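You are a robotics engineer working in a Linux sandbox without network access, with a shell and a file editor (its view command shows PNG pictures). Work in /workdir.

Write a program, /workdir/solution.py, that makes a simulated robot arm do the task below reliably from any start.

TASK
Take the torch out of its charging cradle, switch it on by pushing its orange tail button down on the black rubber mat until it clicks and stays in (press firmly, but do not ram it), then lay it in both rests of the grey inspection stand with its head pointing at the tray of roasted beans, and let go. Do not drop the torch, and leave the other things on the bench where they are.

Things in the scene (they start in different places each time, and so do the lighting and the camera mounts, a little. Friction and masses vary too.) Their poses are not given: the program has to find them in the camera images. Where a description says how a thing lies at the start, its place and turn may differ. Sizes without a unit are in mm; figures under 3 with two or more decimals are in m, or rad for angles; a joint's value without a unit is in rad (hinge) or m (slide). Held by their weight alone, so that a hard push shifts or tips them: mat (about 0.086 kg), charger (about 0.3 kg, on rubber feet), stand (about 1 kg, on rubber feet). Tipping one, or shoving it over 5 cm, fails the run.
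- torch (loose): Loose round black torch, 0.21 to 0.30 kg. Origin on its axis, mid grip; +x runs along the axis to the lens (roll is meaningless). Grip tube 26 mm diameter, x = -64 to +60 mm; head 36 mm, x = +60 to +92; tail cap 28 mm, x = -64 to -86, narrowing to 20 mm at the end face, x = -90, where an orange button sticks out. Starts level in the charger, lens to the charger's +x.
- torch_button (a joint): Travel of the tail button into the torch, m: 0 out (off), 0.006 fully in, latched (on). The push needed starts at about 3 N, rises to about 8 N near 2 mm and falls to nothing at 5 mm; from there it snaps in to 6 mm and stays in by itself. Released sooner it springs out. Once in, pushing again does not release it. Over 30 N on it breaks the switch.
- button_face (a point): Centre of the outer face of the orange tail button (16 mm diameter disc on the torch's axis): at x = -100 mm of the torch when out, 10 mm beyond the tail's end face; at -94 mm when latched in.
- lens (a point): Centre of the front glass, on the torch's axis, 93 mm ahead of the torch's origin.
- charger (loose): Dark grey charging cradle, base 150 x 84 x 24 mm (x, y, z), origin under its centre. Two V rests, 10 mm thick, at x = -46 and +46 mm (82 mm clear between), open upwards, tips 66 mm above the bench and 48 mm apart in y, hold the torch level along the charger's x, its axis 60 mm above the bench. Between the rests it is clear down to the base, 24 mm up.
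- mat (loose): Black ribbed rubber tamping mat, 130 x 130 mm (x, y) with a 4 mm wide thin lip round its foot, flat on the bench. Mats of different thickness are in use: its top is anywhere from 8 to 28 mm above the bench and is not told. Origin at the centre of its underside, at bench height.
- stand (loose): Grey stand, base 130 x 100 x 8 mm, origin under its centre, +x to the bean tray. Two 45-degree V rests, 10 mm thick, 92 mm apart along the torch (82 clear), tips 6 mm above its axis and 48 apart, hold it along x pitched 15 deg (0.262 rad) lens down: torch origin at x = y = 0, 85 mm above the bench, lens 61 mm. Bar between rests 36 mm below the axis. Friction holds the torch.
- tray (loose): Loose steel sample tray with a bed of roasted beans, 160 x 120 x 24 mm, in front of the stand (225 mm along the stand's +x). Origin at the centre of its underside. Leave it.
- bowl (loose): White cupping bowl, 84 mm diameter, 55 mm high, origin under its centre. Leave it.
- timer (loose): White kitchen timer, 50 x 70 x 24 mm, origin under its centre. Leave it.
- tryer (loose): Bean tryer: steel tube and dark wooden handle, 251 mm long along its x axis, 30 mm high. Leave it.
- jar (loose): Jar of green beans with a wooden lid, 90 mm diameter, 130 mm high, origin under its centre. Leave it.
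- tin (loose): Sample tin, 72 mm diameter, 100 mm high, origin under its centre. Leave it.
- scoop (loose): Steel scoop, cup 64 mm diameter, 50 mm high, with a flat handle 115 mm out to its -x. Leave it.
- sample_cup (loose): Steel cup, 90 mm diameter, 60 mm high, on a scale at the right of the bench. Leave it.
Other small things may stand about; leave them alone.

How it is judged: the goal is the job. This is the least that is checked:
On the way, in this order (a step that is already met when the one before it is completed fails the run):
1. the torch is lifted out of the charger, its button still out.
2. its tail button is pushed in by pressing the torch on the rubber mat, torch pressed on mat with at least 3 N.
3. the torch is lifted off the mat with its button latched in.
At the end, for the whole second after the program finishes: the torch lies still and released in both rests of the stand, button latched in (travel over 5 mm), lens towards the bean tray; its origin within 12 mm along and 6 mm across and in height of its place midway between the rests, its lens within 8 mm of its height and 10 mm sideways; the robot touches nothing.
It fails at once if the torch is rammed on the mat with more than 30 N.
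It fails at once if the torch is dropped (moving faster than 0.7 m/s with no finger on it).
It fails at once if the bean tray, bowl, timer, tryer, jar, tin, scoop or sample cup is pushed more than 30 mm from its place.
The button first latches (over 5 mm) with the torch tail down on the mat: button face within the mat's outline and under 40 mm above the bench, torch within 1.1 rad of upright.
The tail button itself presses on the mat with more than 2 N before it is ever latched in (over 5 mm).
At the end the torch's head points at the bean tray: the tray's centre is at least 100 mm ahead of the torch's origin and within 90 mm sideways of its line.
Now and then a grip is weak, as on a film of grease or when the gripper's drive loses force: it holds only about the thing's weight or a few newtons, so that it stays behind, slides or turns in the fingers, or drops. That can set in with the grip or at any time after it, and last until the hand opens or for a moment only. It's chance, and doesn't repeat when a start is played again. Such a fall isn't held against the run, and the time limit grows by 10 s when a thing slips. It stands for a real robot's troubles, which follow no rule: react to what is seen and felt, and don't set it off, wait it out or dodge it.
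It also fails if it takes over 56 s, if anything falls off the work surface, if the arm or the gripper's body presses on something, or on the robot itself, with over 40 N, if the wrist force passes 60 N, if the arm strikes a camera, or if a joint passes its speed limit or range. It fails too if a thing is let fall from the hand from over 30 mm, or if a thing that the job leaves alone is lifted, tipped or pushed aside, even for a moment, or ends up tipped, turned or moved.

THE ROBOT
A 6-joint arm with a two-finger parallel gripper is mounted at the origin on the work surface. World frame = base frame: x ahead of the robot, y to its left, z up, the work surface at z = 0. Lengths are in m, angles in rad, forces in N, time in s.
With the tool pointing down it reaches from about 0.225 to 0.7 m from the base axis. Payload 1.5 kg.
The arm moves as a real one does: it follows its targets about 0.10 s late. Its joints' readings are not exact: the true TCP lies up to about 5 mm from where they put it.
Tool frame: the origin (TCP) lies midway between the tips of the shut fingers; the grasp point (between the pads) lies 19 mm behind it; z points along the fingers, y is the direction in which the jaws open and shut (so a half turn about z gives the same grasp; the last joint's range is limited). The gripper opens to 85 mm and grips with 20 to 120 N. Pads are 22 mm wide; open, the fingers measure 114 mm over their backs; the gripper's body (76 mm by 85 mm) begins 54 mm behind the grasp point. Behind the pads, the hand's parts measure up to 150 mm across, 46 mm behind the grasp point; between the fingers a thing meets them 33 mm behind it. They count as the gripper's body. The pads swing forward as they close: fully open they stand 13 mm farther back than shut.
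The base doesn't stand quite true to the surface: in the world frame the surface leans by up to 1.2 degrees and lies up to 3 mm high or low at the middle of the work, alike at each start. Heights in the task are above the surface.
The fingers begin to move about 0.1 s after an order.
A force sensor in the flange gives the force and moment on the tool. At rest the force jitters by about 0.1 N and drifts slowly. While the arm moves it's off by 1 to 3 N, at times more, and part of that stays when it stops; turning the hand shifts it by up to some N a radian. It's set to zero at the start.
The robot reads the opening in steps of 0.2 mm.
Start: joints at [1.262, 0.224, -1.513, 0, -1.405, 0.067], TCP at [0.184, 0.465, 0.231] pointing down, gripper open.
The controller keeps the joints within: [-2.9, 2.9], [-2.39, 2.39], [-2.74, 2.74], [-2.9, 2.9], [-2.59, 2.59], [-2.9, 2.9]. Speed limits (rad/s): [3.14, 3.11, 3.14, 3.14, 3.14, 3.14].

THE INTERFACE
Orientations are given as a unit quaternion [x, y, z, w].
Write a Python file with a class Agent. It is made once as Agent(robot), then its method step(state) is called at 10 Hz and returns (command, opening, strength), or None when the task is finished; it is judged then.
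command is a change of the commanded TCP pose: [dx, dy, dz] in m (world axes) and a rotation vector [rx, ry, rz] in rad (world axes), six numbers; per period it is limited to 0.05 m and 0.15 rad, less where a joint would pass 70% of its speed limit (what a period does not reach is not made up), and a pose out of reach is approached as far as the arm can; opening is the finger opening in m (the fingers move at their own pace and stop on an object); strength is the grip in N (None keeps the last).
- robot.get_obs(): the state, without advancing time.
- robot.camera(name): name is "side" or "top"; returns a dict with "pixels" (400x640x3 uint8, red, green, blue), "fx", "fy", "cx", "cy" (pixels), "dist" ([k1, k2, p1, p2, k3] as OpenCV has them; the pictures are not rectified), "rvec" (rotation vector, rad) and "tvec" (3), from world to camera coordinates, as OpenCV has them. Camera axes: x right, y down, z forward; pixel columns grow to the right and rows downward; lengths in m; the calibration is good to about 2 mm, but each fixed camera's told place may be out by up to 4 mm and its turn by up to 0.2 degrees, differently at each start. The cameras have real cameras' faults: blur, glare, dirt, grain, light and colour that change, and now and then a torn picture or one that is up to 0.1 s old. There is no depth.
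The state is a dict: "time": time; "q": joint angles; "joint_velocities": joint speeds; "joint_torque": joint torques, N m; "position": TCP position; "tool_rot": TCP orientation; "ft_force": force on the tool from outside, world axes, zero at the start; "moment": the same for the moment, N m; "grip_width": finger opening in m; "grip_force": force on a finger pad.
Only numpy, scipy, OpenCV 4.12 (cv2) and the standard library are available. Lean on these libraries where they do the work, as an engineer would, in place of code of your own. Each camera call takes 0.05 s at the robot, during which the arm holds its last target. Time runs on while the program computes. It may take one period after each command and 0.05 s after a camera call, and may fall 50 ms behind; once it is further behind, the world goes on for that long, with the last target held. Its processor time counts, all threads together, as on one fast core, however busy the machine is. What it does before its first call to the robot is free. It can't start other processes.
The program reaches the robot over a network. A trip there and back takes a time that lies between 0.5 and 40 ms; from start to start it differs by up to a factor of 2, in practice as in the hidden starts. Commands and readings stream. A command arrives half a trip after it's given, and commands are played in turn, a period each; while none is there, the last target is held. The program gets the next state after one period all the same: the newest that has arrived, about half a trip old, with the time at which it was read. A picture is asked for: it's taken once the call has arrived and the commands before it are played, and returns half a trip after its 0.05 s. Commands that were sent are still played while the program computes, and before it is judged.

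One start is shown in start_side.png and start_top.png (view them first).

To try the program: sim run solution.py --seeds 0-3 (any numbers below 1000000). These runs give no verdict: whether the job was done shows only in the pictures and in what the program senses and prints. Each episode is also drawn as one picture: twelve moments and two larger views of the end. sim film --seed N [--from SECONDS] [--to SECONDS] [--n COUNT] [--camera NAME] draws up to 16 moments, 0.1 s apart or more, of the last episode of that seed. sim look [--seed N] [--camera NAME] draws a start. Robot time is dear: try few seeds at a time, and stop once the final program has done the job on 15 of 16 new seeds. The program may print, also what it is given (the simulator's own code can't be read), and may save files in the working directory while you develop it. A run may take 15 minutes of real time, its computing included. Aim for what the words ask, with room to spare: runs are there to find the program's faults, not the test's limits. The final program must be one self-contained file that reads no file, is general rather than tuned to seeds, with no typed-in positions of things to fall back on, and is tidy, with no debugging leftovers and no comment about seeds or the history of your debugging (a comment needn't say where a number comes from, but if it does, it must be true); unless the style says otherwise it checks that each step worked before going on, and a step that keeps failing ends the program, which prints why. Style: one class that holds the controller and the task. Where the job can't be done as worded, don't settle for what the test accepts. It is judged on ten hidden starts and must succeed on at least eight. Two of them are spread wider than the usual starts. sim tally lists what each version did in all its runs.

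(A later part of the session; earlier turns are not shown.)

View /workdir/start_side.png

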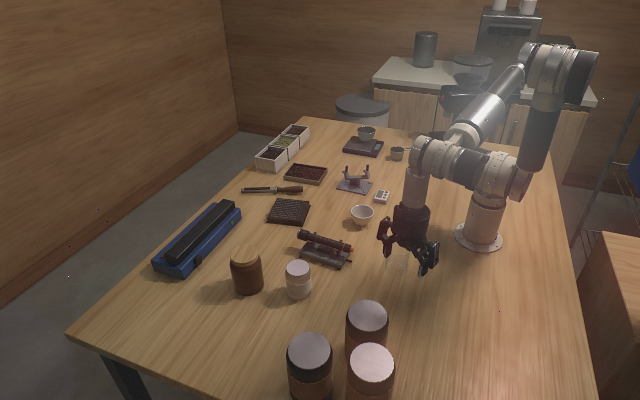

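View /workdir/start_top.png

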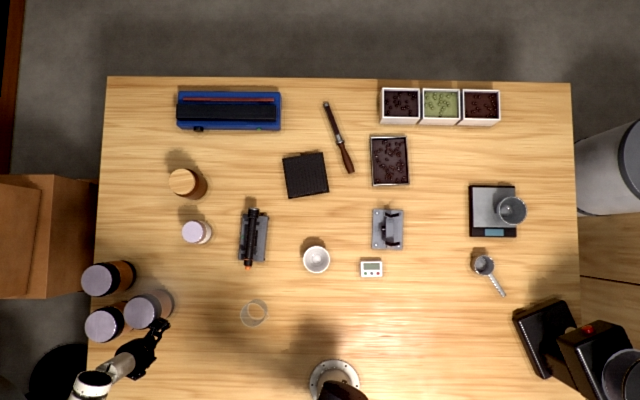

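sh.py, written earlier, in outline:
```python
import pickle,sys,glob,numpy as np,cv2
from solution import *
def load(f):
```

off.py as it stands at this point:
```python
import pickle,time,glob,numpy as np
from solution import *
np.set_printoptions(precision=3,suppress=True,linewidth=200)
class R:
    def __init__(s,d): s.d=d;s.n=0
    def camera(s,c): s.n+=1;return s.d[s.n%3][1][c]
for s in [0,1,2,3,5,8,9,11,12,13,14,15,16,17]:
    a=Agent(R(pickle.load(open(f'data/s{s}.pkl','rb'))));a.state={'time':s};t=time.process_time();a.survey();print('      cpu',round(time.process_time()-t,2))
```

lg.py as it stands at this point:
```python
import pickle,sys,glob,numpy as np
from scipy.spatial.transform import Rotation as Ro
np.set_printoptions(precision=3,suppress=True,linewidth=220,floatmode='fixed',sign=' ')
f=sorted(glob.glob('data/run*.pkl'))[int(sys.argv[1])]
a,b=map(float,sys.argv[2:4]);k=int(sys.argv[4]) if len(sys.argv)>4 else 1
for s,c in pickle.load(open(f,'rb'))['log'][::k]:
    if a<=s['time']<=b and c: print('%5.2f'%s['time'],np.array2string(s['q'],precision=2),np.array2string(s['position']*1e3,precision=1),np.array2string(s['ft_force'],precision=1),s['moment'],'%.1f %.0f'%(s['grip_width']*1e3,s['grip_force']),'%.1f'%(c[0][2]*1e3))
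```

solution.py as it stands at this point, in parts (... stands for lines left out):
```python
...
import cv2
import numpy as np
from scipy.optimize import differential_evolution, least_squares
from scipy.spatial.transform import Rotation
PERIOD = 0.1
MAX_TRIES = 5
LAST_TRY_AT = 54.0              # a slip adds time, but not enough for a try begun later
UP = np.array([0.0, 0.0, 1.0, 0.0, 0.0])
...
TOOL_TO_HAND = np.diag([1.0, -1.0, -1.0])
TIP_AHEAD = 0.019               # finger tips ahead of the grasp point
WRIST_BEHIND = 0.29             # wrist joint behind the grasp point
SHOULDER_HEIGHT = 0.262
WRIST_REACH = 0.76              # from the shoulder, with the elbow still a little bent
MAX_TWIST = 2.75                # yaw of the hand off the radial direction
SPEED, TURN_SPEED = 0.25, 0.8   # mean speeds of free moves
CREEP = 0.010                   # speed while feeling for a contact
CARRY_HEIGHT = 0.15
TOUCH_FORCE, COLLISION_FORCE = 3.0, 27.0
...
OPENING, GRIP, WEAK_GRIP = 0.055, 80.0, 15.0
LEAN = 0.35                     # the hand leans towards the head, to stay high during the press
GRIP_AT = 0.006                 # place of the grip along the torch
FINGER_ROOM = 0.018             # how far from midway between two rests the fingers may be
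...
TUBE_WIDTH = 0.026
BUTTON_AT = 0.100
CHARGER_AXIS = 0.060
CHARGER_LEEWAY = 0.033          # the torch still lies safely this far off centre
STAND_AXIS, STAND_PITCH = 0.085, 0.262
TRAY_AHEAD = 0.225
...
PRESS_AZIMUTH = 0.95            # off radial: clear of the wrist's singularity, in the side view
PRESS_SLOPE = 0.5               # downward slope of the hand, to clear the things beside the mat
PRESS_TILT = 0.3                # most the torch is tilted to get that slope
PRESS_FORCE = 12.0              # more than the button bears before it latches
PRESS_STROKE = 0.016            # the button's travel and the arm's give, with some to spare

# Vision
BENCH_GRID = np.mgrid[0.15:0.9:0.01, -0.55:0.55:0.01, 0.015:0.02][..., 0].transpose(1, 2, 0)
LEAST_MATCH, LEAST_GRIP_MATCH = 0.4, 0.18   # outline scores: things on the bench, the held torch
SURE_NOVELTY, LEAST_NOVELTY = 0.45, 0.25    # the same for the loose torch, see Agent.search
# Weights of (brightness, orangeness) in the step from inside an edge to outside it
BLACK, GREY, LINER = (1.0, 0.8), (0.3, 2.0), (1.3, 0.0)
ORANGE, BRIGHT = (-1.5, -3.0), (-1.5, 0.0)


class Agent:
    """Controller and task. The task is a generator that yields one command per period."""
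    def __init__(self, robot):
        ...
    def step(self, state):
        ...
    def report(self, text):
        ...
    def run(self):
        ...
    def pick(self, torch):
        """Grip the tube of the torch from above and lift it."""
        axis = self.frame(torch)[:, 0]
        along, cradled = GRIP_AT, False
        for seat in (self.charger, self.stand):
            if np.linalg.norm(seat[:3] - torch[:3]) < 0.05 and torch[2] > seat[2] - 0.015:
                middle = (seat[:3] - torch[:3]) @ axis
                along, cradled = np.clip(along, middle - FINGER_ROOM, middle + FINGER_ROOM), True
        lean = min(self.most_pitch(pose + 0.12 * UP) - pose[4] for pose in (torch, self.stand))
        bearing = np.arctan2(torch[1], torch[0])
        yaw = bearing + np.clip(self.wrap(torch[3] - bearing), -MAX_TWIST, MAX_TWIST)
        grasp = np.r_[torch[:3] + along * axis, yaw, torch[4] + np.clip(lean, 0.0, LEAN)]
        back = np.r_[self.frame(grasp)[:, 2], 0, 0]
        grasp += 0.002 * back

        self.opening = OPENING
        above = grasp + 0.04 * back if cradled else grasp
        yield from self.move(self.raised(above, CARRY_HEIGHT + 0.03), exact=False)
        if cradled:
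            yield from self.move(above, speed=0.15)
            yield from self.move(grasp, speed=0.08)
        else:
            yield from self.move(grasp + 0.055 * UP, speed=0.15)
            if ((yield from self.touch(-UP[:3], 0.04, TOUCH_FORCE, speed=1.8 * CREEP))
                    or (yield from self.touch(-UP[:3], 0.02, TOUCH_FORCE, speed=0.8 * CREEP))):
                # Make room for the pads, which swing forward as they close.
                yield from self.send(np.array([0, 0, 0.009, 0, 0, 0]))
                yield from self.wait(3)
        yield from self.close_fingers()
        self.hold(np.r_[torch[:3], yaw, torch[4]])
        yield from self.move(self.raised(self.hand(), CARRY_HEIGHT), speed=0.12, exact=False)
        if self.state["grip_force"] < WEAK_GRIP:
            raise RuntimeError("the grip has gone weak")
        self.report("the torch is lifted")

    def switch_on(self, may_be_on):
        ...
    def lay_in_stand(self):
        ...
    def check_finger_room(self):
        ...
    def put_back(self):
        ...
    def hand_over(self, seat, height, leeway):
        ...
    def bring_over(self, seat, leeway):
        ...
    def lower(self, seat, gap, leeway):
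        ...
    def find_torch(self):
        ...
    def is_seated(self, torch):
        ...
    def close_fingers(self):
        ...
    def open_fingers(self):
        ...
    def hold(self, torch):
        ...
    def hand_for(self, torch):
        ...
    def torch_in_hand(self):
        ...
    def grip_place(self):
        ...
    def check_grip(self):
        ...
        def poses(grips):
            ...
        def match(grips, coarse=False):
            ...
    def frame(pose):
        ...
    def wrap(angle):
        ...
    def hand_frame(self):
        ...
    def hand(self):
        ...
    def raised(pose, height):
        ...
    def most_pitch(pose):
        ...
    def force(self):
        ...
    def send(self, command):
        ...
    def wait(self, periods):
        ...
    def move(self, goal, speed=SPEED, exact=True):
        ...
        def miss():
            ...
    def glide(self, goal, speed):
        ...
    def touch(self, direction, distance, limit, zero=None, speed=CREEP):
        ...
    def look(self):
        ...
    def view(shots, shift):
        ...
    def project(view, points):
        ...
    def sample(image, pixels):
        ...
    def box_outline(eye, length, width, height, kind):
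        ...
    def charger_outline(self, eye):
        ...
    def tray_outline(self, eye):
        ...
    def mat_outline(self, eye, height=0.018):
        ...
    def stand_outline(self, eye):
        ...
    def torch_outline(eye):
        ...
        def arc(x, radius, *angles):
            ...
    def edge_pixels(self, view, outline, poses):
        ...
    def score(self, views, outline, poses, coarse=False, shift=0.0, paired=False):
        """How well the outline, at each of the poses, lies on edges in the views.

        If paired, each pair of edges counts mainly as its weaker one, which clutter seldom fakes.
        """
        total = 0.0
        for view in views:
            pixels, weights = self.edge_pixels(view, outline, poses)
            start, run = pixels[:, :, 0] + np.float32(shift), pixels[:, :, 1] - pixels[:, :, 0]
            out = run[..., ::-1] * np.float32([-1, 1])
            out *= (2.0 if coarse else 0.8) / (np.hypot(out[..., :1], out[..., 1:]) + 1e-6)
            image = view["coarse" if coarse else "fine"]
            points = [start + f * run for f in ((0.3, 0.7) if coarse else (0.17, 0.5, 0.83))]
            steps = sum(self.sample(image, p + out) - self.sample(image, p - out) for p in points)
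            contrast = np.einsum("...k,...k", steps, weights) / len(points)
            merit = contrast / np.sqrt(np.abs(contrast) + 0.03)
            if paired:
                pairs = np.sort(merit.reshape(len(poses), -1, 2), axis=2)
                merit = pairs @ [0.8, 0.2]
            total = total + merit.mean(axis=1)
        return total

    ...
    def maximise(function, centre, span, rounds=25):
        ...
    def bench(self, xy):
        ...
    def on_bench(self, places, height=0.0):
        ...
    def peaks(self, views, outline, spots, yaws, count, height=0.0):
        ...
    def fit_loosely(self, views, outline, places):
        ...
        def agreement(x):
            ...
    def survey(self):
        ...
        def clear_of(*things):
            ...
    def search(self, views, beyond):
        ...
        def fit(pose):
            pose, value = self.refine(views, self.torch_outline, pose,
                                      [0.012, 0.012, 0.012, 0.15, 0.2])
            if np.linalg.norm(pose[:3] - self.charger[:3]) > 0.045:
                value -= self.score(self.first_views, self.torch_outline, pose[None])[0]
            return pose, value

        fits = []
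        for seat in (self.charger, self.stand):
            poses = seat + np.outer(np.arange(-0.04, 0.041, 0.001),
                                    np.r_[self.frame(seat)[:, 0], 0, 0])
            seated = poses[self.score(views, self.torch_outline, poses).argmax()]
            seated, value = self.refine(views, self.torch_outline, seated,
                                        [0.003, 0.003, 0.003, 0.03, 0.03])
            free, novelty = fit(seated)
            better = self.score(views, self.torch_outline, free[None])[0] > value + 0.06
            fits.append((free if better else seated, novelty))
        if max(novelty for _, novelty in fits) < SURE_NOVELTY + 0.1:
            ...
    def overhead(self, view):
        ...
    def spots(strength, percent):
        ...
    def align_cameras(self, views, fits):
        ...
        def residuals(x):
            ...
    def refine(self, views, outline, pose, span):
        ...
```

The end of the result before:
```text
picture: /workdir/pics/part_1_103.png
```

```bash
cd /workdir; sim run dev.py --seeds 103 | tail -12; python3 - <<'E'
from sh import *
np.set_printoptions(precision=3,suppress=True,linewidth=200)
F=sorted(glob.glob('data/run*.pkl'))
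a,L,D=load(F[-1]);a.first_views=L[0]['views'];c=[]
for l in [L[0]]+[l for l in L[1:] if not l['holding']][:3]:
    p,v=a.refine(l['views'],a.torch_outline,a.stand,[.012,.004,.004,.03,.03]);r=a.search(l['views'],.29)
    print(p-a.stand,v,[a.score([w],a.torch_outline,p[None]) for w in l['views']+a.first_views],r[0]-a.stand,r[1])
    c.append(np.vstack([crop(a,l,i,p) for i in(0,1)]))
cv2.imwrite('pics/m.png',np.hstack(c))
E
```

View /workdir/pics/m.png

```text
  printed:
    data/run1799217734147736591.pkl
      0.1 s  torch at [ 0.534 -0.161  0.055  0.218], mat at [0.629 0.099 0.024], stand at [0.43  0.281 0.009 0.102]
      7.9 s  the torch is lifted
     10.3 s  the torch has slid 7 mm and turned 0.23 rad
     10.3 s  the torch has shifted too far in the fingers to be pressed
     27.2 s  the torch is lifted
     34.1 s  pressed with 15.9 N over 6.3 mm
     48.8 s  the torch is -1.8 mm along, -1.3 across, -2.4 up and 0.01 rad from its place in the stand
     48.8 s  done: the torch is on and lies in the stand
seed 103 drawn, picture: /workdir/pics/film_35_103.png
1 run
[0.001 0.004 0.    0.012 0.001] 0.0991316365905244 [array([0.059]), array([0.04]), array([0.059]), array([0.04])] [ 0.104 -0.443 -0.039  0.125 -0.285] 0.6199499394133006
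[ 0.001  0.004  0.    -0.004  0.012] 0.09900677220430715 [array([0.06]), array([0.039]), array([0.056]), array([0.041])] [ 0.103 -0.441 -0.038  0.125 -0.29 ] 0.5924505675310889
[-0.003  0.    -0.    -0.03   0.02 ] 0.4221717636829351 [array([0.106]), array([0.316]), array([0.012]), array([0.031])] [ 0.014 -0.025 -0.027  0.423 -0.368] 0.38063930267456103
[-0.002 -0.001 -0.001 -0.025  0.014] 0.4576569202846691 [array([0.138]), array([0.319]), array([0.018]), array([0.03])] [-0.002 -0.001 -0.002 -0.015  0.005] 0.4050918515321257
```

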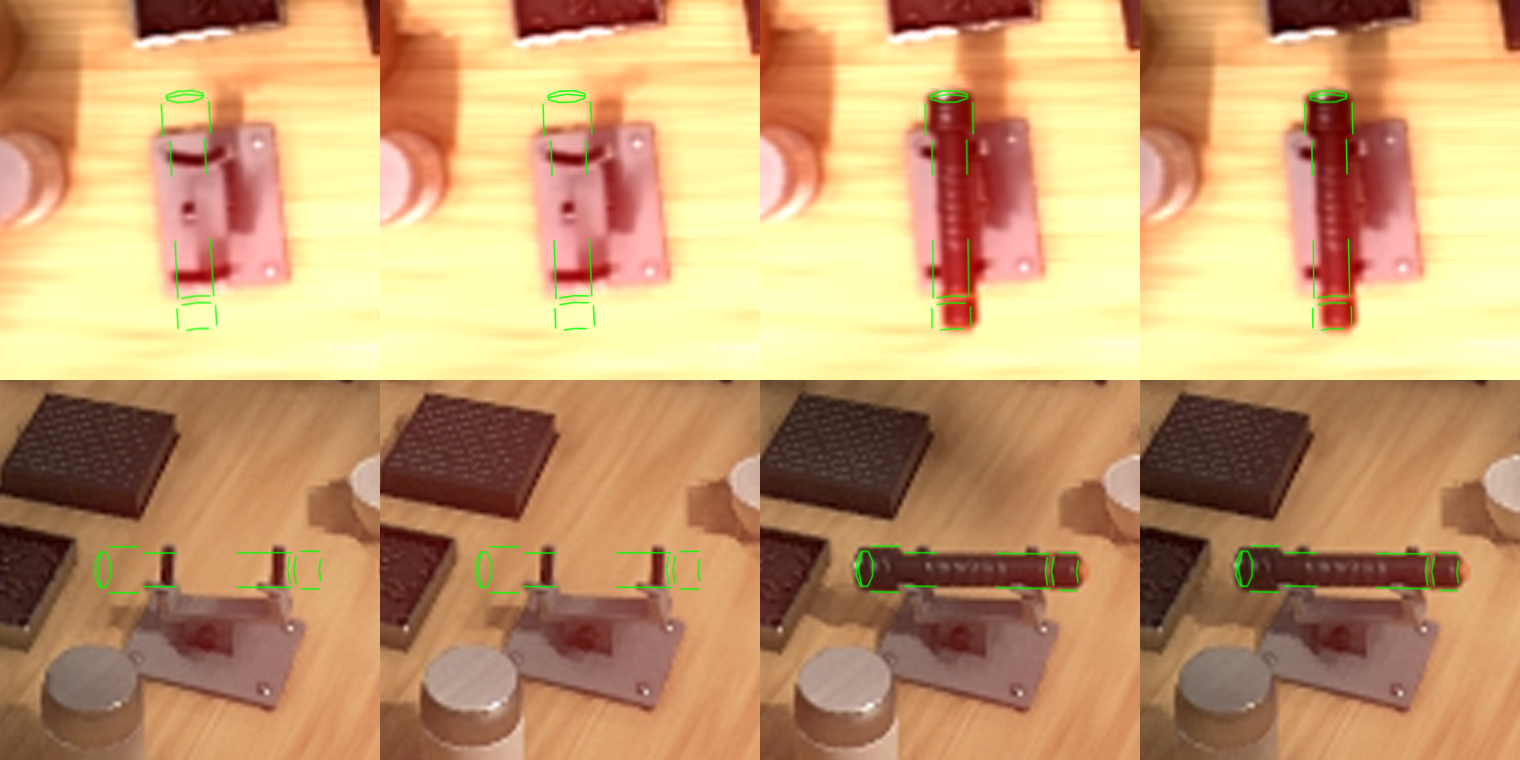

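```bash
cd /workdir; cat > ev.py <<'E'
from sh import *
import multiprocessing as mp
np.set_printoptions(precision=3,suppress=True,linewidth=220)
def one(f):
    a,L,D=load(f);a.first_views=L[0]['views'];out=[f[-10:]]
    if a.stand is None or a.stand[2]<.05: return ''
    a.report=lambda t:0;M=a.maximise
    for l in L[1:]:
        a.state,a.offset,a.lean=l['state'],l['offset'],l['lean'];a.look=lambda:l['views']
        if l['holding']:
            rec=[]
            def m(*x,**k): r=M(*x,**k);rec.append(r);return r
            a.maximise=m;a.check_grip();a.maximise=M
            n=rec[0];far=[r for r in rec[1:] if abs(r[0][0]-n[0][0])>.008 or abs(r[0][3]-n[0][3])>.06]
            b=max(far,key=lambda r:r[1]) if far else (n[0],0)
            out.append('%s%.2f/%.2f'%('M' if a.hand()[4]<-.7 else 'L',n[1],b[1])+('(%.0f,%.2f)'%((b[0]-n[0])[0]*1e3,(b[0]-n[0])[3]) if b[1]>n[1] else ''))
        else:
            p,v=a.search(l['views'],.29);out.append('S%.2f[%.0f]'%(v,np.linalg.norm((p-a.stand)[:3])*1e3))
    return ' '.join(out)
if __name__=='__main__':
    for r in mp.Pool(4).map(one,sorted(glob.glob('data/run*.pkl'))):print(r)
E
export OMP_NUM_THREADS=1; python3 ev.py
python3 - <<'E'
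s=open('solution.py').read()
a='''            contrast = np.einsum("...k,...k", steps, weights) / len(points)
'''
assert a in s
s=s.replace(a,'''            brightness, colour = np.moveaxis(steps * weights / len(points), 2, 0)
            contrast = brightness + np.maximum(colour, -0.03)   # tinted glare can invert the colour
''')
open('solution.py','w').write(s)
E
python3 ev.py; python3 off.py | grep -v cpu; python3 sh.py -1;python3 -c "
import cv2;cv2.imwrite('pics/m.png',cv2.imread('pics/m.png')[:,:1900])"
```

View /workdir/pics/m.png

```text

167492.pkl M0.41/0.21 L0.26/0.21 L0.29/0.19 S0.67[4]
061239.pkl M0.56/0.26 L0.25/0.26(-1,0.08) L0.23/0.09 S0.66[2]
881494.pkl M0.36/0.25 L0.32/0.27 L0.23/0.21 S0.66[3]
309175.pkl M0.46/0.21 L0.29/0.17 L0.27/0.22 S0.73[3]
592711.pkl M0.36/0.30 L0.21/0.16 L0.27/0.21 S0.56[3]
799829.pkl M0.45/0.32 L0.34/0.22 L0.29/0.30(-0,-0.13) S0.70[3]
996561.pkl M0.48/0.29 L0.18/0.12 L0.16/0.09 S0.73[3]
071069.pkl M0.14/0.37(46,-0.04) L0.33/0.24 L0.31/0.21 S0.77[561] M0.36/0.26 M0.38/0.27 L0.32/0.26 L0.24/0.22 S0.65[3]
002921.pkl M0.44/0.34 M0.14/0.47(29,0.02) L0.21/0.15 L0.23/0.00 S0.71[474] L0.22/0.20 L0.17/0.19(-1,0.07) S0.64[2]
954810.pkl S0.59[225] S0.60[225] M0.49/0.22 M0.48/0.20 L0.20/0.18 L0.35/0.15 S0.76[2]
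175069.pkl
924378.pkl S0.80[465] M0.43/0.24 M0.41/0.24 L0.19/0.13 L0.26/0.07 S0.69[2]
736591.pkl M0.09/0.44(1,0.23) L0.23/0.16 L0.37/0.00 S0.59[455] M0.44/0.33 M0.46/0.28 L0.20/0.17 L0.26/0.18 S0.38[39] S0.41[3]

167492.pkl M0.41/0.00 L0.26/0.21 L0.29/0.19 S0.68[4]
061239.pkl M0.56/0.26 L0.25/0.26(-1,0.08) L0.23/0.10 S0.66[2]
881494.pkl M0.37/0.25 L0.32/0.27 L0.24/0.22 S0.65[3]
309175.pkl M0.47/0.00 L0.30/0.17 L0.27/0.23 S0.69[3]
592711.pkl M0.36/0.33 L0.21/0.18 L0.27/0.21 S0.59[3]
799829.pkl M0.45/0.33 L0.34/0.22 L0.29/0.30(-1,-0.13) S0.69[3]
996561.pkl M0.49/0.29 L0.18/0.12 L0.16/0.05 S0.69[3]
071069.pkl M0.15/0.38(46,-0.03) L0.33/0.24 L0.31/0.21 S0.77[561] M0.36/0.25 M0.38/0.33 L0.32/0.26 L0.24/0.00 S0.63[3]
002921.pkl M0.44/0.34 M0.14/0.47(29,0.02) L0.21/0.25(-1,0.06) L0.23/0.00 S0.71[474] L0.22/0.20 L0.17/0.19(-1,0.07) S0.63[2]
954810.pkl S0.57[225] S0.59[225] M0.49/0.22 M0.48/0.00 L0.20/0.19 L0.35/0.17 S0.75[2]
175069.pkl
924378.pkl S0.80[465] M0.43/0.24 M0.41/0.24 L0.19/0.15 L0.26/0.00 S0.69[2]
736591.pkl M0.10/0.45(1,0.23) L0.23/0.00 L0.37/0.00 S0.62[455] M0.44/0.33 M0.46/0.28 L0.20/0.25(0,-0.06) L0.26/0.11 S0.53[4] S0.55[4]
  0.0 s  torch at [ 0.414  0.313  0.067 -0.288], mat at [0.595 0.019 0.009], stand at [ 0.533 -0.218 -0.006  0.132]
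  1.0 s  torch at [ 0.564 -0.209  0.054  0.261], mat at [0.475 0.092 0.022], stand at [ 0.404  0.374  0.01  -0.054]
  2.0 s  torch at [ 0.534  0.224  0.064 -0.254], mat at [0.688 0.064 0.016], stand at [ 0.512 -0.204 -0.004 -0.251]
  3.0 s  torch at [ 0.442 -0.265  0.055  0.043], mat at [ 0.602 -0.059  0.016], stand at [ 0.412  0.241  0.005 -0.197]
  5.0 s  torch at [ 0.457  0.328  0.067 -0.151], mat at [0.567 0.027 0.013], stand at [ 0.438 -0.317 -0.006  0.199]
  8.0 s  torch at [0.431 0.273 0.066 0.172], mat at [ 0.569 -0.119  0.016], stand at [ 0.432 -0.295 -0.006 -0.082]
  9.0 s  torch at [0.507 0.185 0.063 0.237], mat at [0.589 0.023 0.008], stand at [ 0.403 -0.247 -0.004 -0.014]
 11.0 s  torch at [ 0.586  0.241  0.066 -0.278], mat at [ 0.576 -0.006  0.008], stand at [ 0.49  -0.263 -0.005 -0.22 ]
 12.0 s  torch at [ 0.498 -0.254  0.054 -0.198], mat at [ 0.592 -0.024  0.011], stand at [ 0.429  0.222  0.005 -0.222]
 13.0 s  torch at [0.46  0.305 0.066 0.155], mat at [0.521 0.053 0.018], stand at [ 0.461 -0.162 -0.004  0.186]
 14.0 s  torch at [0.589 0.199 0.064 0.112], mat at [ 0.551 -0.012  0.011], stand at [ 0.441 -0.177 -0.004 -0.039]
 15.0 s  torch at [ 0.452  0.216  0.064 -0.268], mat at [0.597 0.018 0.011], stand at [ 0.408 -0.234 -0.005 -0.089]
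 16.0 s  torch at [ 0.573  0.161  0.062 -0.063], mat at [0.622 0.01  0.024], stand at [ 0.447 -0.262 -0.003  0.004]
 17.0 s  torch at [ 0.546  0.276  0.066 -0.077], mat at [ 0.495 -0.042  0.013], stand at [ 0.374 -0.318 -0.007  0.062]
```

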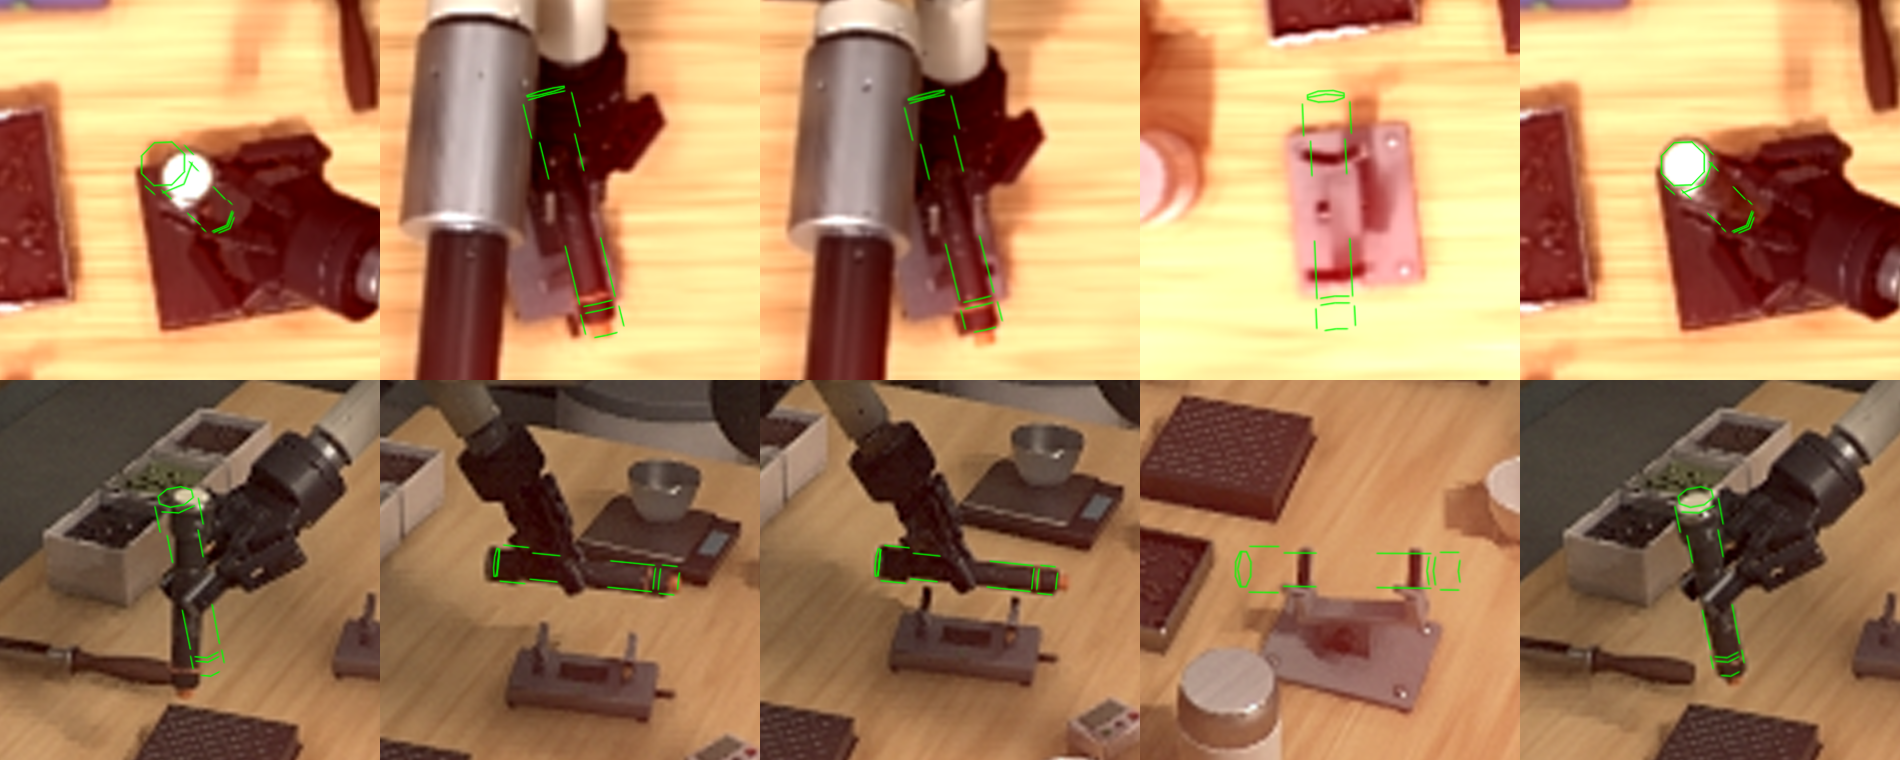

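```bash
cd /workdir; python3 lg.py -1 6 22 3 | awk '{print $1, $(NF-2), $(NF-1)}' | tr '\n' ';'; cat > edit.py <<'E'
s=open('solution.py').read()
def rep(a,b):
    global s
    assert a in s,a
    s=s.replace(a,b)
rep('''            if np.linalg.norm(seat[:3] - torch[:3]) < 0.05 and torch[2] > seat[2] - 0.015:
                middle = (seat[:3] - torch[:3]) @ axis
                along, cradled = np.clip(along, middle - FINGER_ROOM, middle + FINGER_ROOM), True
''','''            middle, across, height = self.frame(torch).T @ (seat - torch)[:3]
            if np.linalg.norm([middle, across, height]) < 0.05:
                along = np.clip(along, middle - FINGER_ROOM, middle + FINGER_ROOM)
                turn = np.abs(self.wrap(seat - torch)[3:]).max()
                cradled = np.hypot(across, height) < 0.012 and turn < 0.15
''')
rep('''            fits.append((free if better else seated, novelty))
        if max(novelty for _, novelty in fits) < SURE_NOVELTY + 0.1:''','''            fits.append((free, novelty) if better else (seated, novelty * SEAT_PREFERENCE))
        if max(novelty for _, novelty in fits) < SURE_NOVELTY * SEAT_PREFERENCE:''')
rep("# Weights of (b","SEAT_PREFERENCE = 1.3                       # a torch is likelier in a pair of rests than near it\n# Weights of (b")
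open('solution.py','w').write(s)
E
python3 edit.py; OMP_NUM_THREADS=1 python3 ev.py | grep -o 'S[0-9.]*\[[0-9]*\]' | tr '\n' ' '; sim run solution.py --seeds 200-203
```

```text
6.17 54.9 0;6.47 28.0 2;6.78 24.2 78;7.08 24.0 78;7.38 24.0 78;7.67 24.7 50;7.97 24.7 47;8.28 24.7 45;8.57 24.5 49;8.88 24.5 49;9.18 24.5 49;9.47 24.5 49;9.78 24.5 49;10.07 24.5 49;10.87 24.5 49;11.17 24.5 49;11.47 24.5 49;11.77 24.5 49;12.07 24.5 49;12.37 24.5 49;12.67 24.5 49;12.97 24.5 49;13.27 24.5 49;13.98 24.5 49;14.28 24.5 49;14.58 24.5 49;15.30 24.5 49;15.60 24.5 49;15.90 24.5 49;16.20 24.5 49;16.50 24.5 49;16.80 24.5 49;17.10 24.5 49;17.40 24.5 49;17.70 24.5 49;18.00 24.5 50;18.30 32.2 0;18.60 49.4 0;18.90 54.9 0;19.20 54.9 0;19.50 54.9 0;19.80 54.9 0;20.10 54.9 0;20.40 54.9 0;20.70 54.9 0;21.00 54.9 0;21.77 54.9 0;S0.88[4] S0.86[2] S0.84[3] S0.90[3] S0.77[3] S0.90[3] S0.90[3] S0.77[561] S0.82[3] S0.92[474] S0.82[2] S0.57[225] S0.59[225] S0.98[2] S0.80[465] S0.90[2] S0.81[455] S0.68[4] S0.71[4] seed 200: ran (26.37 s, 1.27 s of it while the program computed)
  peaks (forces smoothed over 0.04 s; joint_speed as a share of its limit): {'wrist_N': 13.26, 'joint_speed': 0.68}
  printed:
      0.1 s  torch at [ 0.522  0.326  0.064 -0.197], mat at [ 0.566 -0.012  0.008], stand at [ 0.462 -0.244 -0.005 -0.08 ]
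      6.5 s  the torch is lifted
     13.3 s  pressed with 15.5 N over 5.9 mm
     24.6 s  the torch is 2.0 mm along, 0.5 across, -2.6 up and 0.02 rad from its place in the stand
     24.6 s  done: the torch is on and lies in the stand
seed 201: ran (26.83 s, 1.13 s of it while the program computed)
  peaks (forces smoothed over 0.04 s; joint_speed as a share of its limit): {'wrist_N': 12.87, 'joint_speed': 0.66}
  printed:
      0.1 s  torch at [0.451 0.253 0.064 0.051], mat at [0.675 0.012 0.017], stand at [ 0.42  -0.223 -0.004  0.02 ]
      6.2 s  the torch is lifted
     12.7 s  pressed with 14.8 N over 6.2 mm
     25.1 s  the torch is -0.0 mm along, -0.4 across, -2.8 up and 0.01 rad from its place in the stand
     25.1 s  done: the torch is on and lies in the stand
seed 202: ran (27.28 s, 1.15 s of it while the program computed)
  peaks (forces smoothed over 0.04 s; joint_speed as a share of its limit): {'wrist_N': 14.85, 'joint_speed': 0.68}
  printed:
      0.1 s  torch at [0.422 0.345 0.066 0.118], mat at [ 0.596 -0.01   0.008], stand at [ 0.473 -0.222 -0.005  0.182]
      6.2 s  the torch is lifted
     13.8 s  pressed with 16.4 N over 5.5 mm
     25.5 s  the torch is 0.2 mm along, -1.3 across, -1.5 up and 0.03 rad from its place in the stand
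     25.5 s  done: the torch is on and lies in the stand
seed 203: ran (27.06 s, 1.06 s of it while the program computed)
  peaks (forces smoothed over 0.04 s; joint_speed as a share of its limit): {'wrist_N': 13.33, 'joint_speed': 0.68}
  printed:
      0.1 s  torch at [ 0.514  0.33   0.068 -0.159], mat at [ 0.592 -0.012  0.008], stand at [ 0.438 -0.322 -0.008 -0.019]
      6.3 s  the torch is lifted
     13.4 s  pressed with 16.4 N over 5.9 mm
     25.3 s  the torch is 0.4 mm along, 0.2 across, -2.1 up and 0.02 rad from its place in the stand
     25.3 s  done: the torch is on and lies in the stand
seed 200 drawn, picture: /workdir/pics/film_39_200.png
seed 201 drawn, picture: /workdir/pics/film_39_201.png
seed 202 drawn, picture: /workdir/pics/film_39_202.png
seed 203 drawn, picture: /workdir/pics/film_39_203.png
4 run
```

```bash
cd /workdir; sim run solution.py --seeds 204-209 | grep -v drawn
```

```text
seed 204: ran (26.52 s, 1.15 s of it while the program computed)
  peaks (forces smoothed over 0.04 s; joint_speed as a share of its limit): {'wrist_N': 13.29, 'joint_speed': 0.68}
  printed:
      0.1 s  torch at [ 0.586  0.208  0.066 -0.156], mat at [0.556 0.013 0.017], stand at [ 0.509 -0.296 -0.005 -0.156]
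      6.7 s  the torch is lifted
     13.0 s  pressed with 15.6 N over 6.6 mm
     24.8 s  the torch is 0.5 mm along, -0.2 across, 3.2 up and 0.03 rad from its place in the stand
     24.8 s  done: the torch is on and lies in the stand
seed 205: ran (27.53 s, 1.17 s of it while the program computed)
  peaks (forces smoothed over 0.04 s; joint_speed as a share of its limit): {'wrist_N': 12.9, 'joint_speed': 0.68}
  printed:
      0.1 s  torch at [ 0.546  0.343  0.067 -0.185], mat at [0.597 0.027 0.009], stand at [ 0.382 -0.2   -0.005 -0.232]
      6.8 s  the torch is lifted
     13.8 s  pressed with 15.4 N over 6.5 mm
     18.4 s  the torch cannot be made out in the hand
     25.7 s  the torch is -1.1 mm along, -1.1 across, -2.1 up and 0.00 rad from its place in the stand
     25.7 s  done: the torch is on and lies in the stand
seed 206: ran (27.36 s, 1.3 s of it while the program computed)
  peaks (forces smoothed over 0.04 s; joint_speed as a share of its limit): {'wrist_N': 15.21, 'joint_speed': 0.67}
  printed:
      0.1 s  torch at [0.494 0.186 0.064 0.037], mat at [0.572 0.016 0.008], stand at [ 0.496 -0.293 -0.005  0.024]
      6.6 s  the torch is lifted
     13.6 s  pressed with 18.6 N over 6.4 mm
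     25.6 s  the torch is 0.1 mm along, -0.1 across, -2.7 up and 0.02 rad from its place in the stand
     25.6 s  done: the torch is on and lies in the stand
seed 207: ran (28.65 s, 1.23 s of it while the program computed)
  peaks (forces smoothed over 0.04 s; joint_speed as a share of its limit): {'wrist_N': 16.59, 'joint_speed': 0.68}
  printed:
      0.1 s  torch at [0.511 0.3   0.066 0.044], mat at [0.595 0.001 0.01 ], stand at [ 0.464 -0.282 -0.008 -0.127]
      6.3 s  the torch is lifted
     13.2 s  pressed with 18.7 N over 6.0 mm
     18.8 s  the torch cannot be made out in the hand
     26.9 s  the torch is -1.6 mm along, -0.1 across, 1.8 up and 0.01 rad from its place in the stand
     26.9 s  done: the torch is on and lies in the stand
seed 208: ran (27.47 s, 1.12 s of it while the program computed)
  peaks (forces smoothed over 0.04 s; joint_speed as a share of its limit): {'wrist_N': 13.97, 'joint_speed': 0.66}
  printed:
      0.1 s  torch at [ 0.554  0.16   0.063 -0.053], mat at [0.577 0.022 0.008], stand at [ 0.514 -0.212 -0.003  0.171]
      6.8 s  the torch is lifted
     13.7 s  pressed with 17.0 N over 5.8 mm
     25.7 s  the torch is 1.3 mm along, -0.5 across, -2.6 up and 0.03 rad from its place in the stand
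     25.7 s  done: the torch is on and lies in the stand
seed 209: ran (27.79 s, 1.16 s of it while the program computed)
  peaks (forces smoothed over 0.04 s; joint_speed as a share of its limit): {'wrist_N': 13.12, 'joint_speed': 0.62}
  printed:
      0.1 s  torch at [ 0.53  -0.247  0.055 -0.289], mat at [0.569 0.016 0.014], stand at [0.389 0.28  0.006 0.119]
      8.1 s  the torch is lifted
     10.8 s  the torch has slid 10 mm and turned 0.09 rad
     14.7 s  pressed with 15.9 N over 6.0 mm
     18.9 s  the torch has slid 0 mm and turned 0.10 rad
     26.0 s  the torch is 1.9 mm along, -1.3 across, -0.6 up and 0.02 rad from its place in the stand
     26.0 s  done: the torch is on and lies in the stand
6 run
```

```bash
cd /workdir; sim run solution.py --seeds 210-215 | grep -v drawn; sim tally solution.py; python3 - <<'E'
import cv2,glob,numpy as np
T=[]
for s in range(200,216):
    im=cv2.imread(sorted(glob.glob(f'pics/film_*_{s}.png'))[-1])
    t=np.hstack([im[790:1020,110:470],im[850:1080,780:1020]]).copy();cv2.putText(t,str(s),(2,16),0,.6,(0,255,0),2);T.append(t)
T+= [T[0]*0]*2
cv2.imwrite('pics/m.png',np.vstack([np.hstack(T[i:i+3]) for i in range(0,18,3)]))
E
```

View /workdir/pics/m.png

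```text
seed 210: ran (27.49 s, 1.21 s of it while the program computed)
  peaks (forces smoothed over 0.04 s; joint_speed as a share of its limit): {'wrist_N': 15.52, 'joint_speed': 0.62}
  printed:
      0.1 s  torch at [ 0.591 -0.201  0.056 -0.207], mat at [ 0.62  -0.008  0.014], stand at [0.479 0.13  0.003 0.227]
      8.4 s  the torch is lifted
     15.1 s  pressed with 18.0 N over 6.0 mm
     20.7 s  the torch has slid 1 mm and turned 0.11 rad
     25.7 s  the torch is 2.9 mm along, -0.9 across, 1.1 up and 0.02 rad from its place in the stand
     25.7 s  done: the torch is on and lies in the stand
seed 211: ran (27.21 s, 1.21 s of it while the program computed)
  peaks (forces smoothed over 0.04 s; joint_speed as a share of its limit): {'wrist_N': 16.11, 'joint_speed': 0.63}
  printed:
      0.1 s  torch at [0.547 0.206 0.063 0.086], mat at [ 0.654 -0.014  0.014], stand at [ 0.387 -0.211 -0.003  0.031]
      6.7 s  the torch is lifted
     13.4 s  pressed with 17.8 N over 6.3 mm
     25.4 s  the torch is 2.3 mm along, -1.2 across, -2.9 up and 0.02 rad from its place in the stand
     25.4 s  done: the torch is on and lies in the stand
seed 212: ran (27.02 s, 1.22 s of it while the program computed)
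  peaks (forces smoothed over 0.04 s; joint_speed as a share of its limit): {'wrist_N': 16.38, 'joint_speed': 0.68}
  printed:
      0.1 s  torch at [ 0.501  0.249  0.063 -0.28 ], mat at [ 0.562 -0.035  0.021], stand at [ 0.456 -0.258 -0.005  0.017]
      6.7 s  the torch is lifted
     13.6 s  pressed with 19.7 N over 6.2 mm
     25.3 s  the torch is 0.7 mm along, -1.0 across, -0.7 up and 0.02 rad from its place in the stand
     25.3 s  done: the torch is on and lies in the stand
seed 213: ran (27.95 s, 1.05 s of it while the program computed)
  peaks (forces smoothed over 0.04 s; joint_speed as a share of its limit): {'wrist_N': 14.52, 'joint_speed': 0.66}
  printed:
      0.1 s  torch at [0.562 0.211 0.064 0.155], mat at [0.56  0.024 0.008], stand at [ 0.456 -0.18  -0.003  0.083]
      6.6 s  the torch is lifted
     13.9 s  pressed with 16.5 N over 6.5 mm
     18.2 s  the torch has slid 1 mm and turned 0.06 rad
     26.2 s  the torch is 0.8 mm along, -1.1 across, -2.5 up and 0.03 rad from its place in the stand
     26.2 s  done: the torch is on and lies in the stand
seed 214: ran (26.97 s, 1.3 s of it while the program computed)
  peaks (forces smoothed over 0.04 s; joint_speed as a share of its limit): {'wrist_N': 13.17, 'joint_speed': 0.65}
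  printed:
      0.1 s  torch at [0.571 0.172 0.06  0.228], mat at [0.583 0.017 0.011], stand at [ 0.459 -0.182 -0.001 -0.27 ]
      7.0 s  the torch is lifted
     13.9 s  pressed with 15.8 N over 6.3 mm
     18.5 s  the torch cannot be made out in the hand
     25.2 s  the torch is 4.0 mm along, -1.2 across, -2.8 up and 0.01 rad from its place in the stand
     25.2 s  done: the torch is on and lies in the stand
seed 215: ran (28.38 s, 1.18 s of it while the program computed)
  peaks (forces smoothed over 0.04 s; joint_speed as a share of its limit): {'wrist_N': 14.42, 'joint_speed': 0.68}
  printed:
      0.1 s  torch at [0.49  0.243 0.066 0.209], mat at [ 0.565 -0.007  0.011], stand at [ 0.466 -0.266 -0.005  0.025]
      6.3 s  the torch is lifted
     12.7 s  pressed with 17.6 N over 6.4 mm
     18.2 s  the torch cannot be made out in the hand
     26.6 s  the torch is 0.8 mm along, -0.7 across, -1.8 up and 0.03 rad from its place in the stand
     26.6 s  done: the torch is on and lies in the stand
6 run
versions 1-2: 14 runs
version 3, probe2.py: 1 runs, on seeds 0; peak wrist force 2 N, highest fall 0 mm, largest shift of a thing to be left alone 0 mm
version 4, dev.py: 1 runs, on seeds 0; peak wrist force 13 N, highest fall 0 mm, largest shift of a thing to be left alone 0 mm
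version 5, dev.py: 4 runs, on seeds 1-4; peak wrist force 16 N, highest fall 1 mm, largest shift of a thing to be left alone 0 mm
version 6, dev.py: 5 runs, on seeds 2,4-7; peak wrist force 16 N, highest fall 0 mm, largest shift of a thing to be left alone 0 mm
version 7, d1.py: 1 runs, on seeds 8; peak wrist force 17 N, highest fall 18 mm, largest shift of a thing to be left alone 0 mm
version 8, d2.py: 1 runs, on seeds 12; peak wrist force 17 N, highest fall 28 mm, largest shift of a thing to be left alone 0 mm
version 9, d3.py: 1 runs, on seeds 13; peak wrist force 34 N, highest fall 1 mm, largest shift of a thing to be left alone 0 mm
version 10, d4.py: 1 runs, on seeds 14; peak wrist force 67 N, highest fall 0 mm, largest shift of a thing to be left alone 6 mm
version 11, d4.py: 1 runs, on seeds 14; peak wrist force 34 N, highest fall 1 mm, largest shift of a thing to be left alone 0 mm
version 12, solution.py: 4 runs, on seeds 100-103; peak wrist force 48 N, highest fall 0 mm, largest shift of a thing to be left alone 0 mm
version 13, dev.py: 1 runs, on seeds 103; peak wrist force 13 N, highest fall 0 mm, largest shift of a thing to be left alone 0 mm
version 14, solution.py as it stands: 16 runs, on seeds 200-215; peak wrist force 17 N, highest fall 0 mm, largest shift of a thing to be left alone 0 mm
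```

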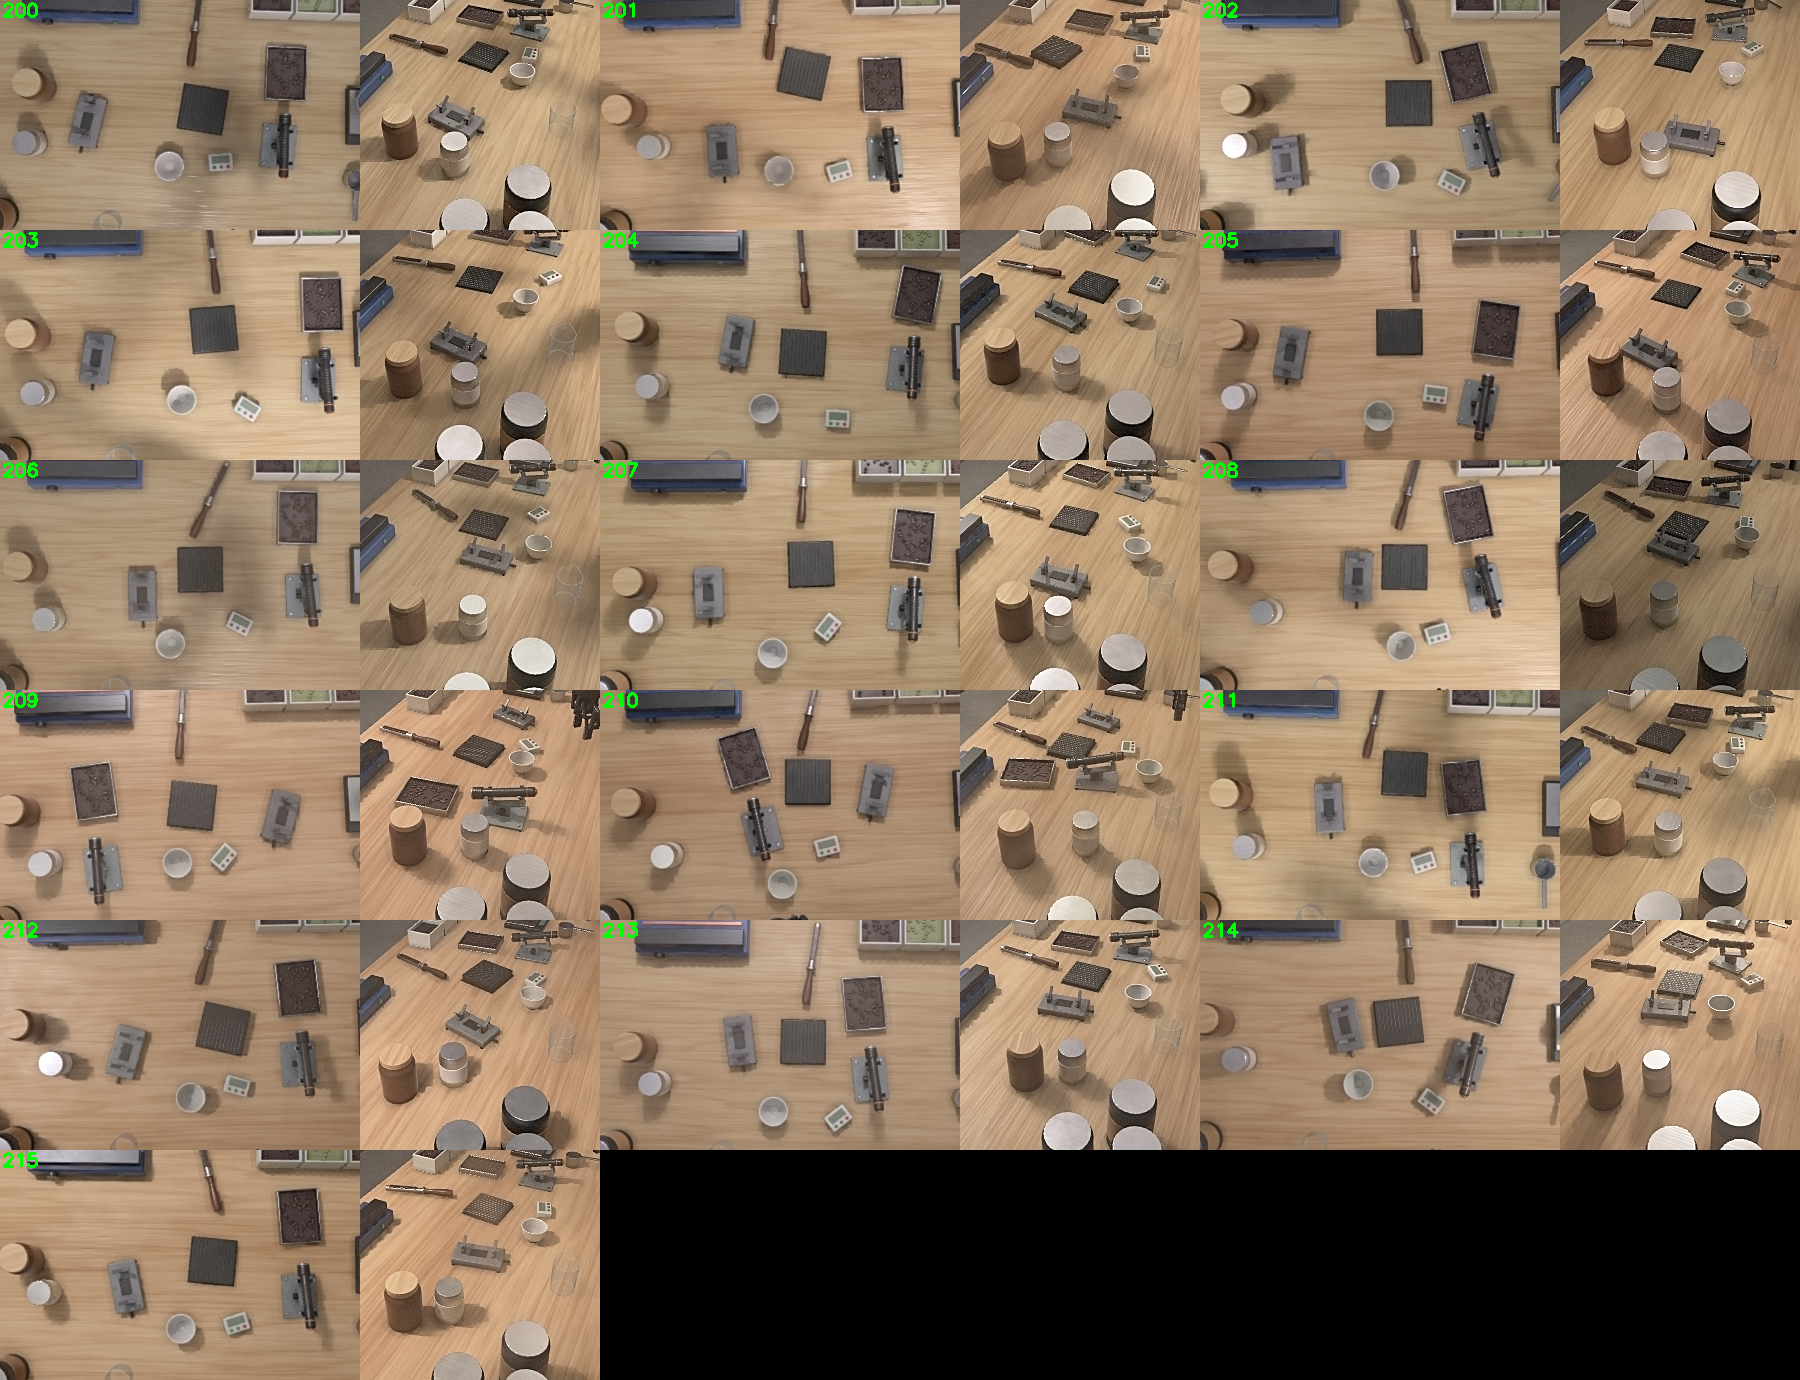

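```bash
cd /workdir; grep -niE 'seed|dbg|debug|open\(|pickle' solution.py; grep -c '^class ' solution.py; rm -rf probe.py probe2.py v.py vis.py tv*.py kin.py ik.py edit.py off.py lg.py sh.py gr.py gr2.py ev.py inj.py d[1-4].py dev.py devtail.py data __pycache__; ls; sim tally solution.py | tail -1
```

```text
1
pics
solution.py
start_side.png
start_top.png
version 14, solution.py as it stands: 16 runs, on seeds 200-215; peak wrist force 17 N, highest fall 0 mm, largest shift of a thing to be left alone 0 mm
```

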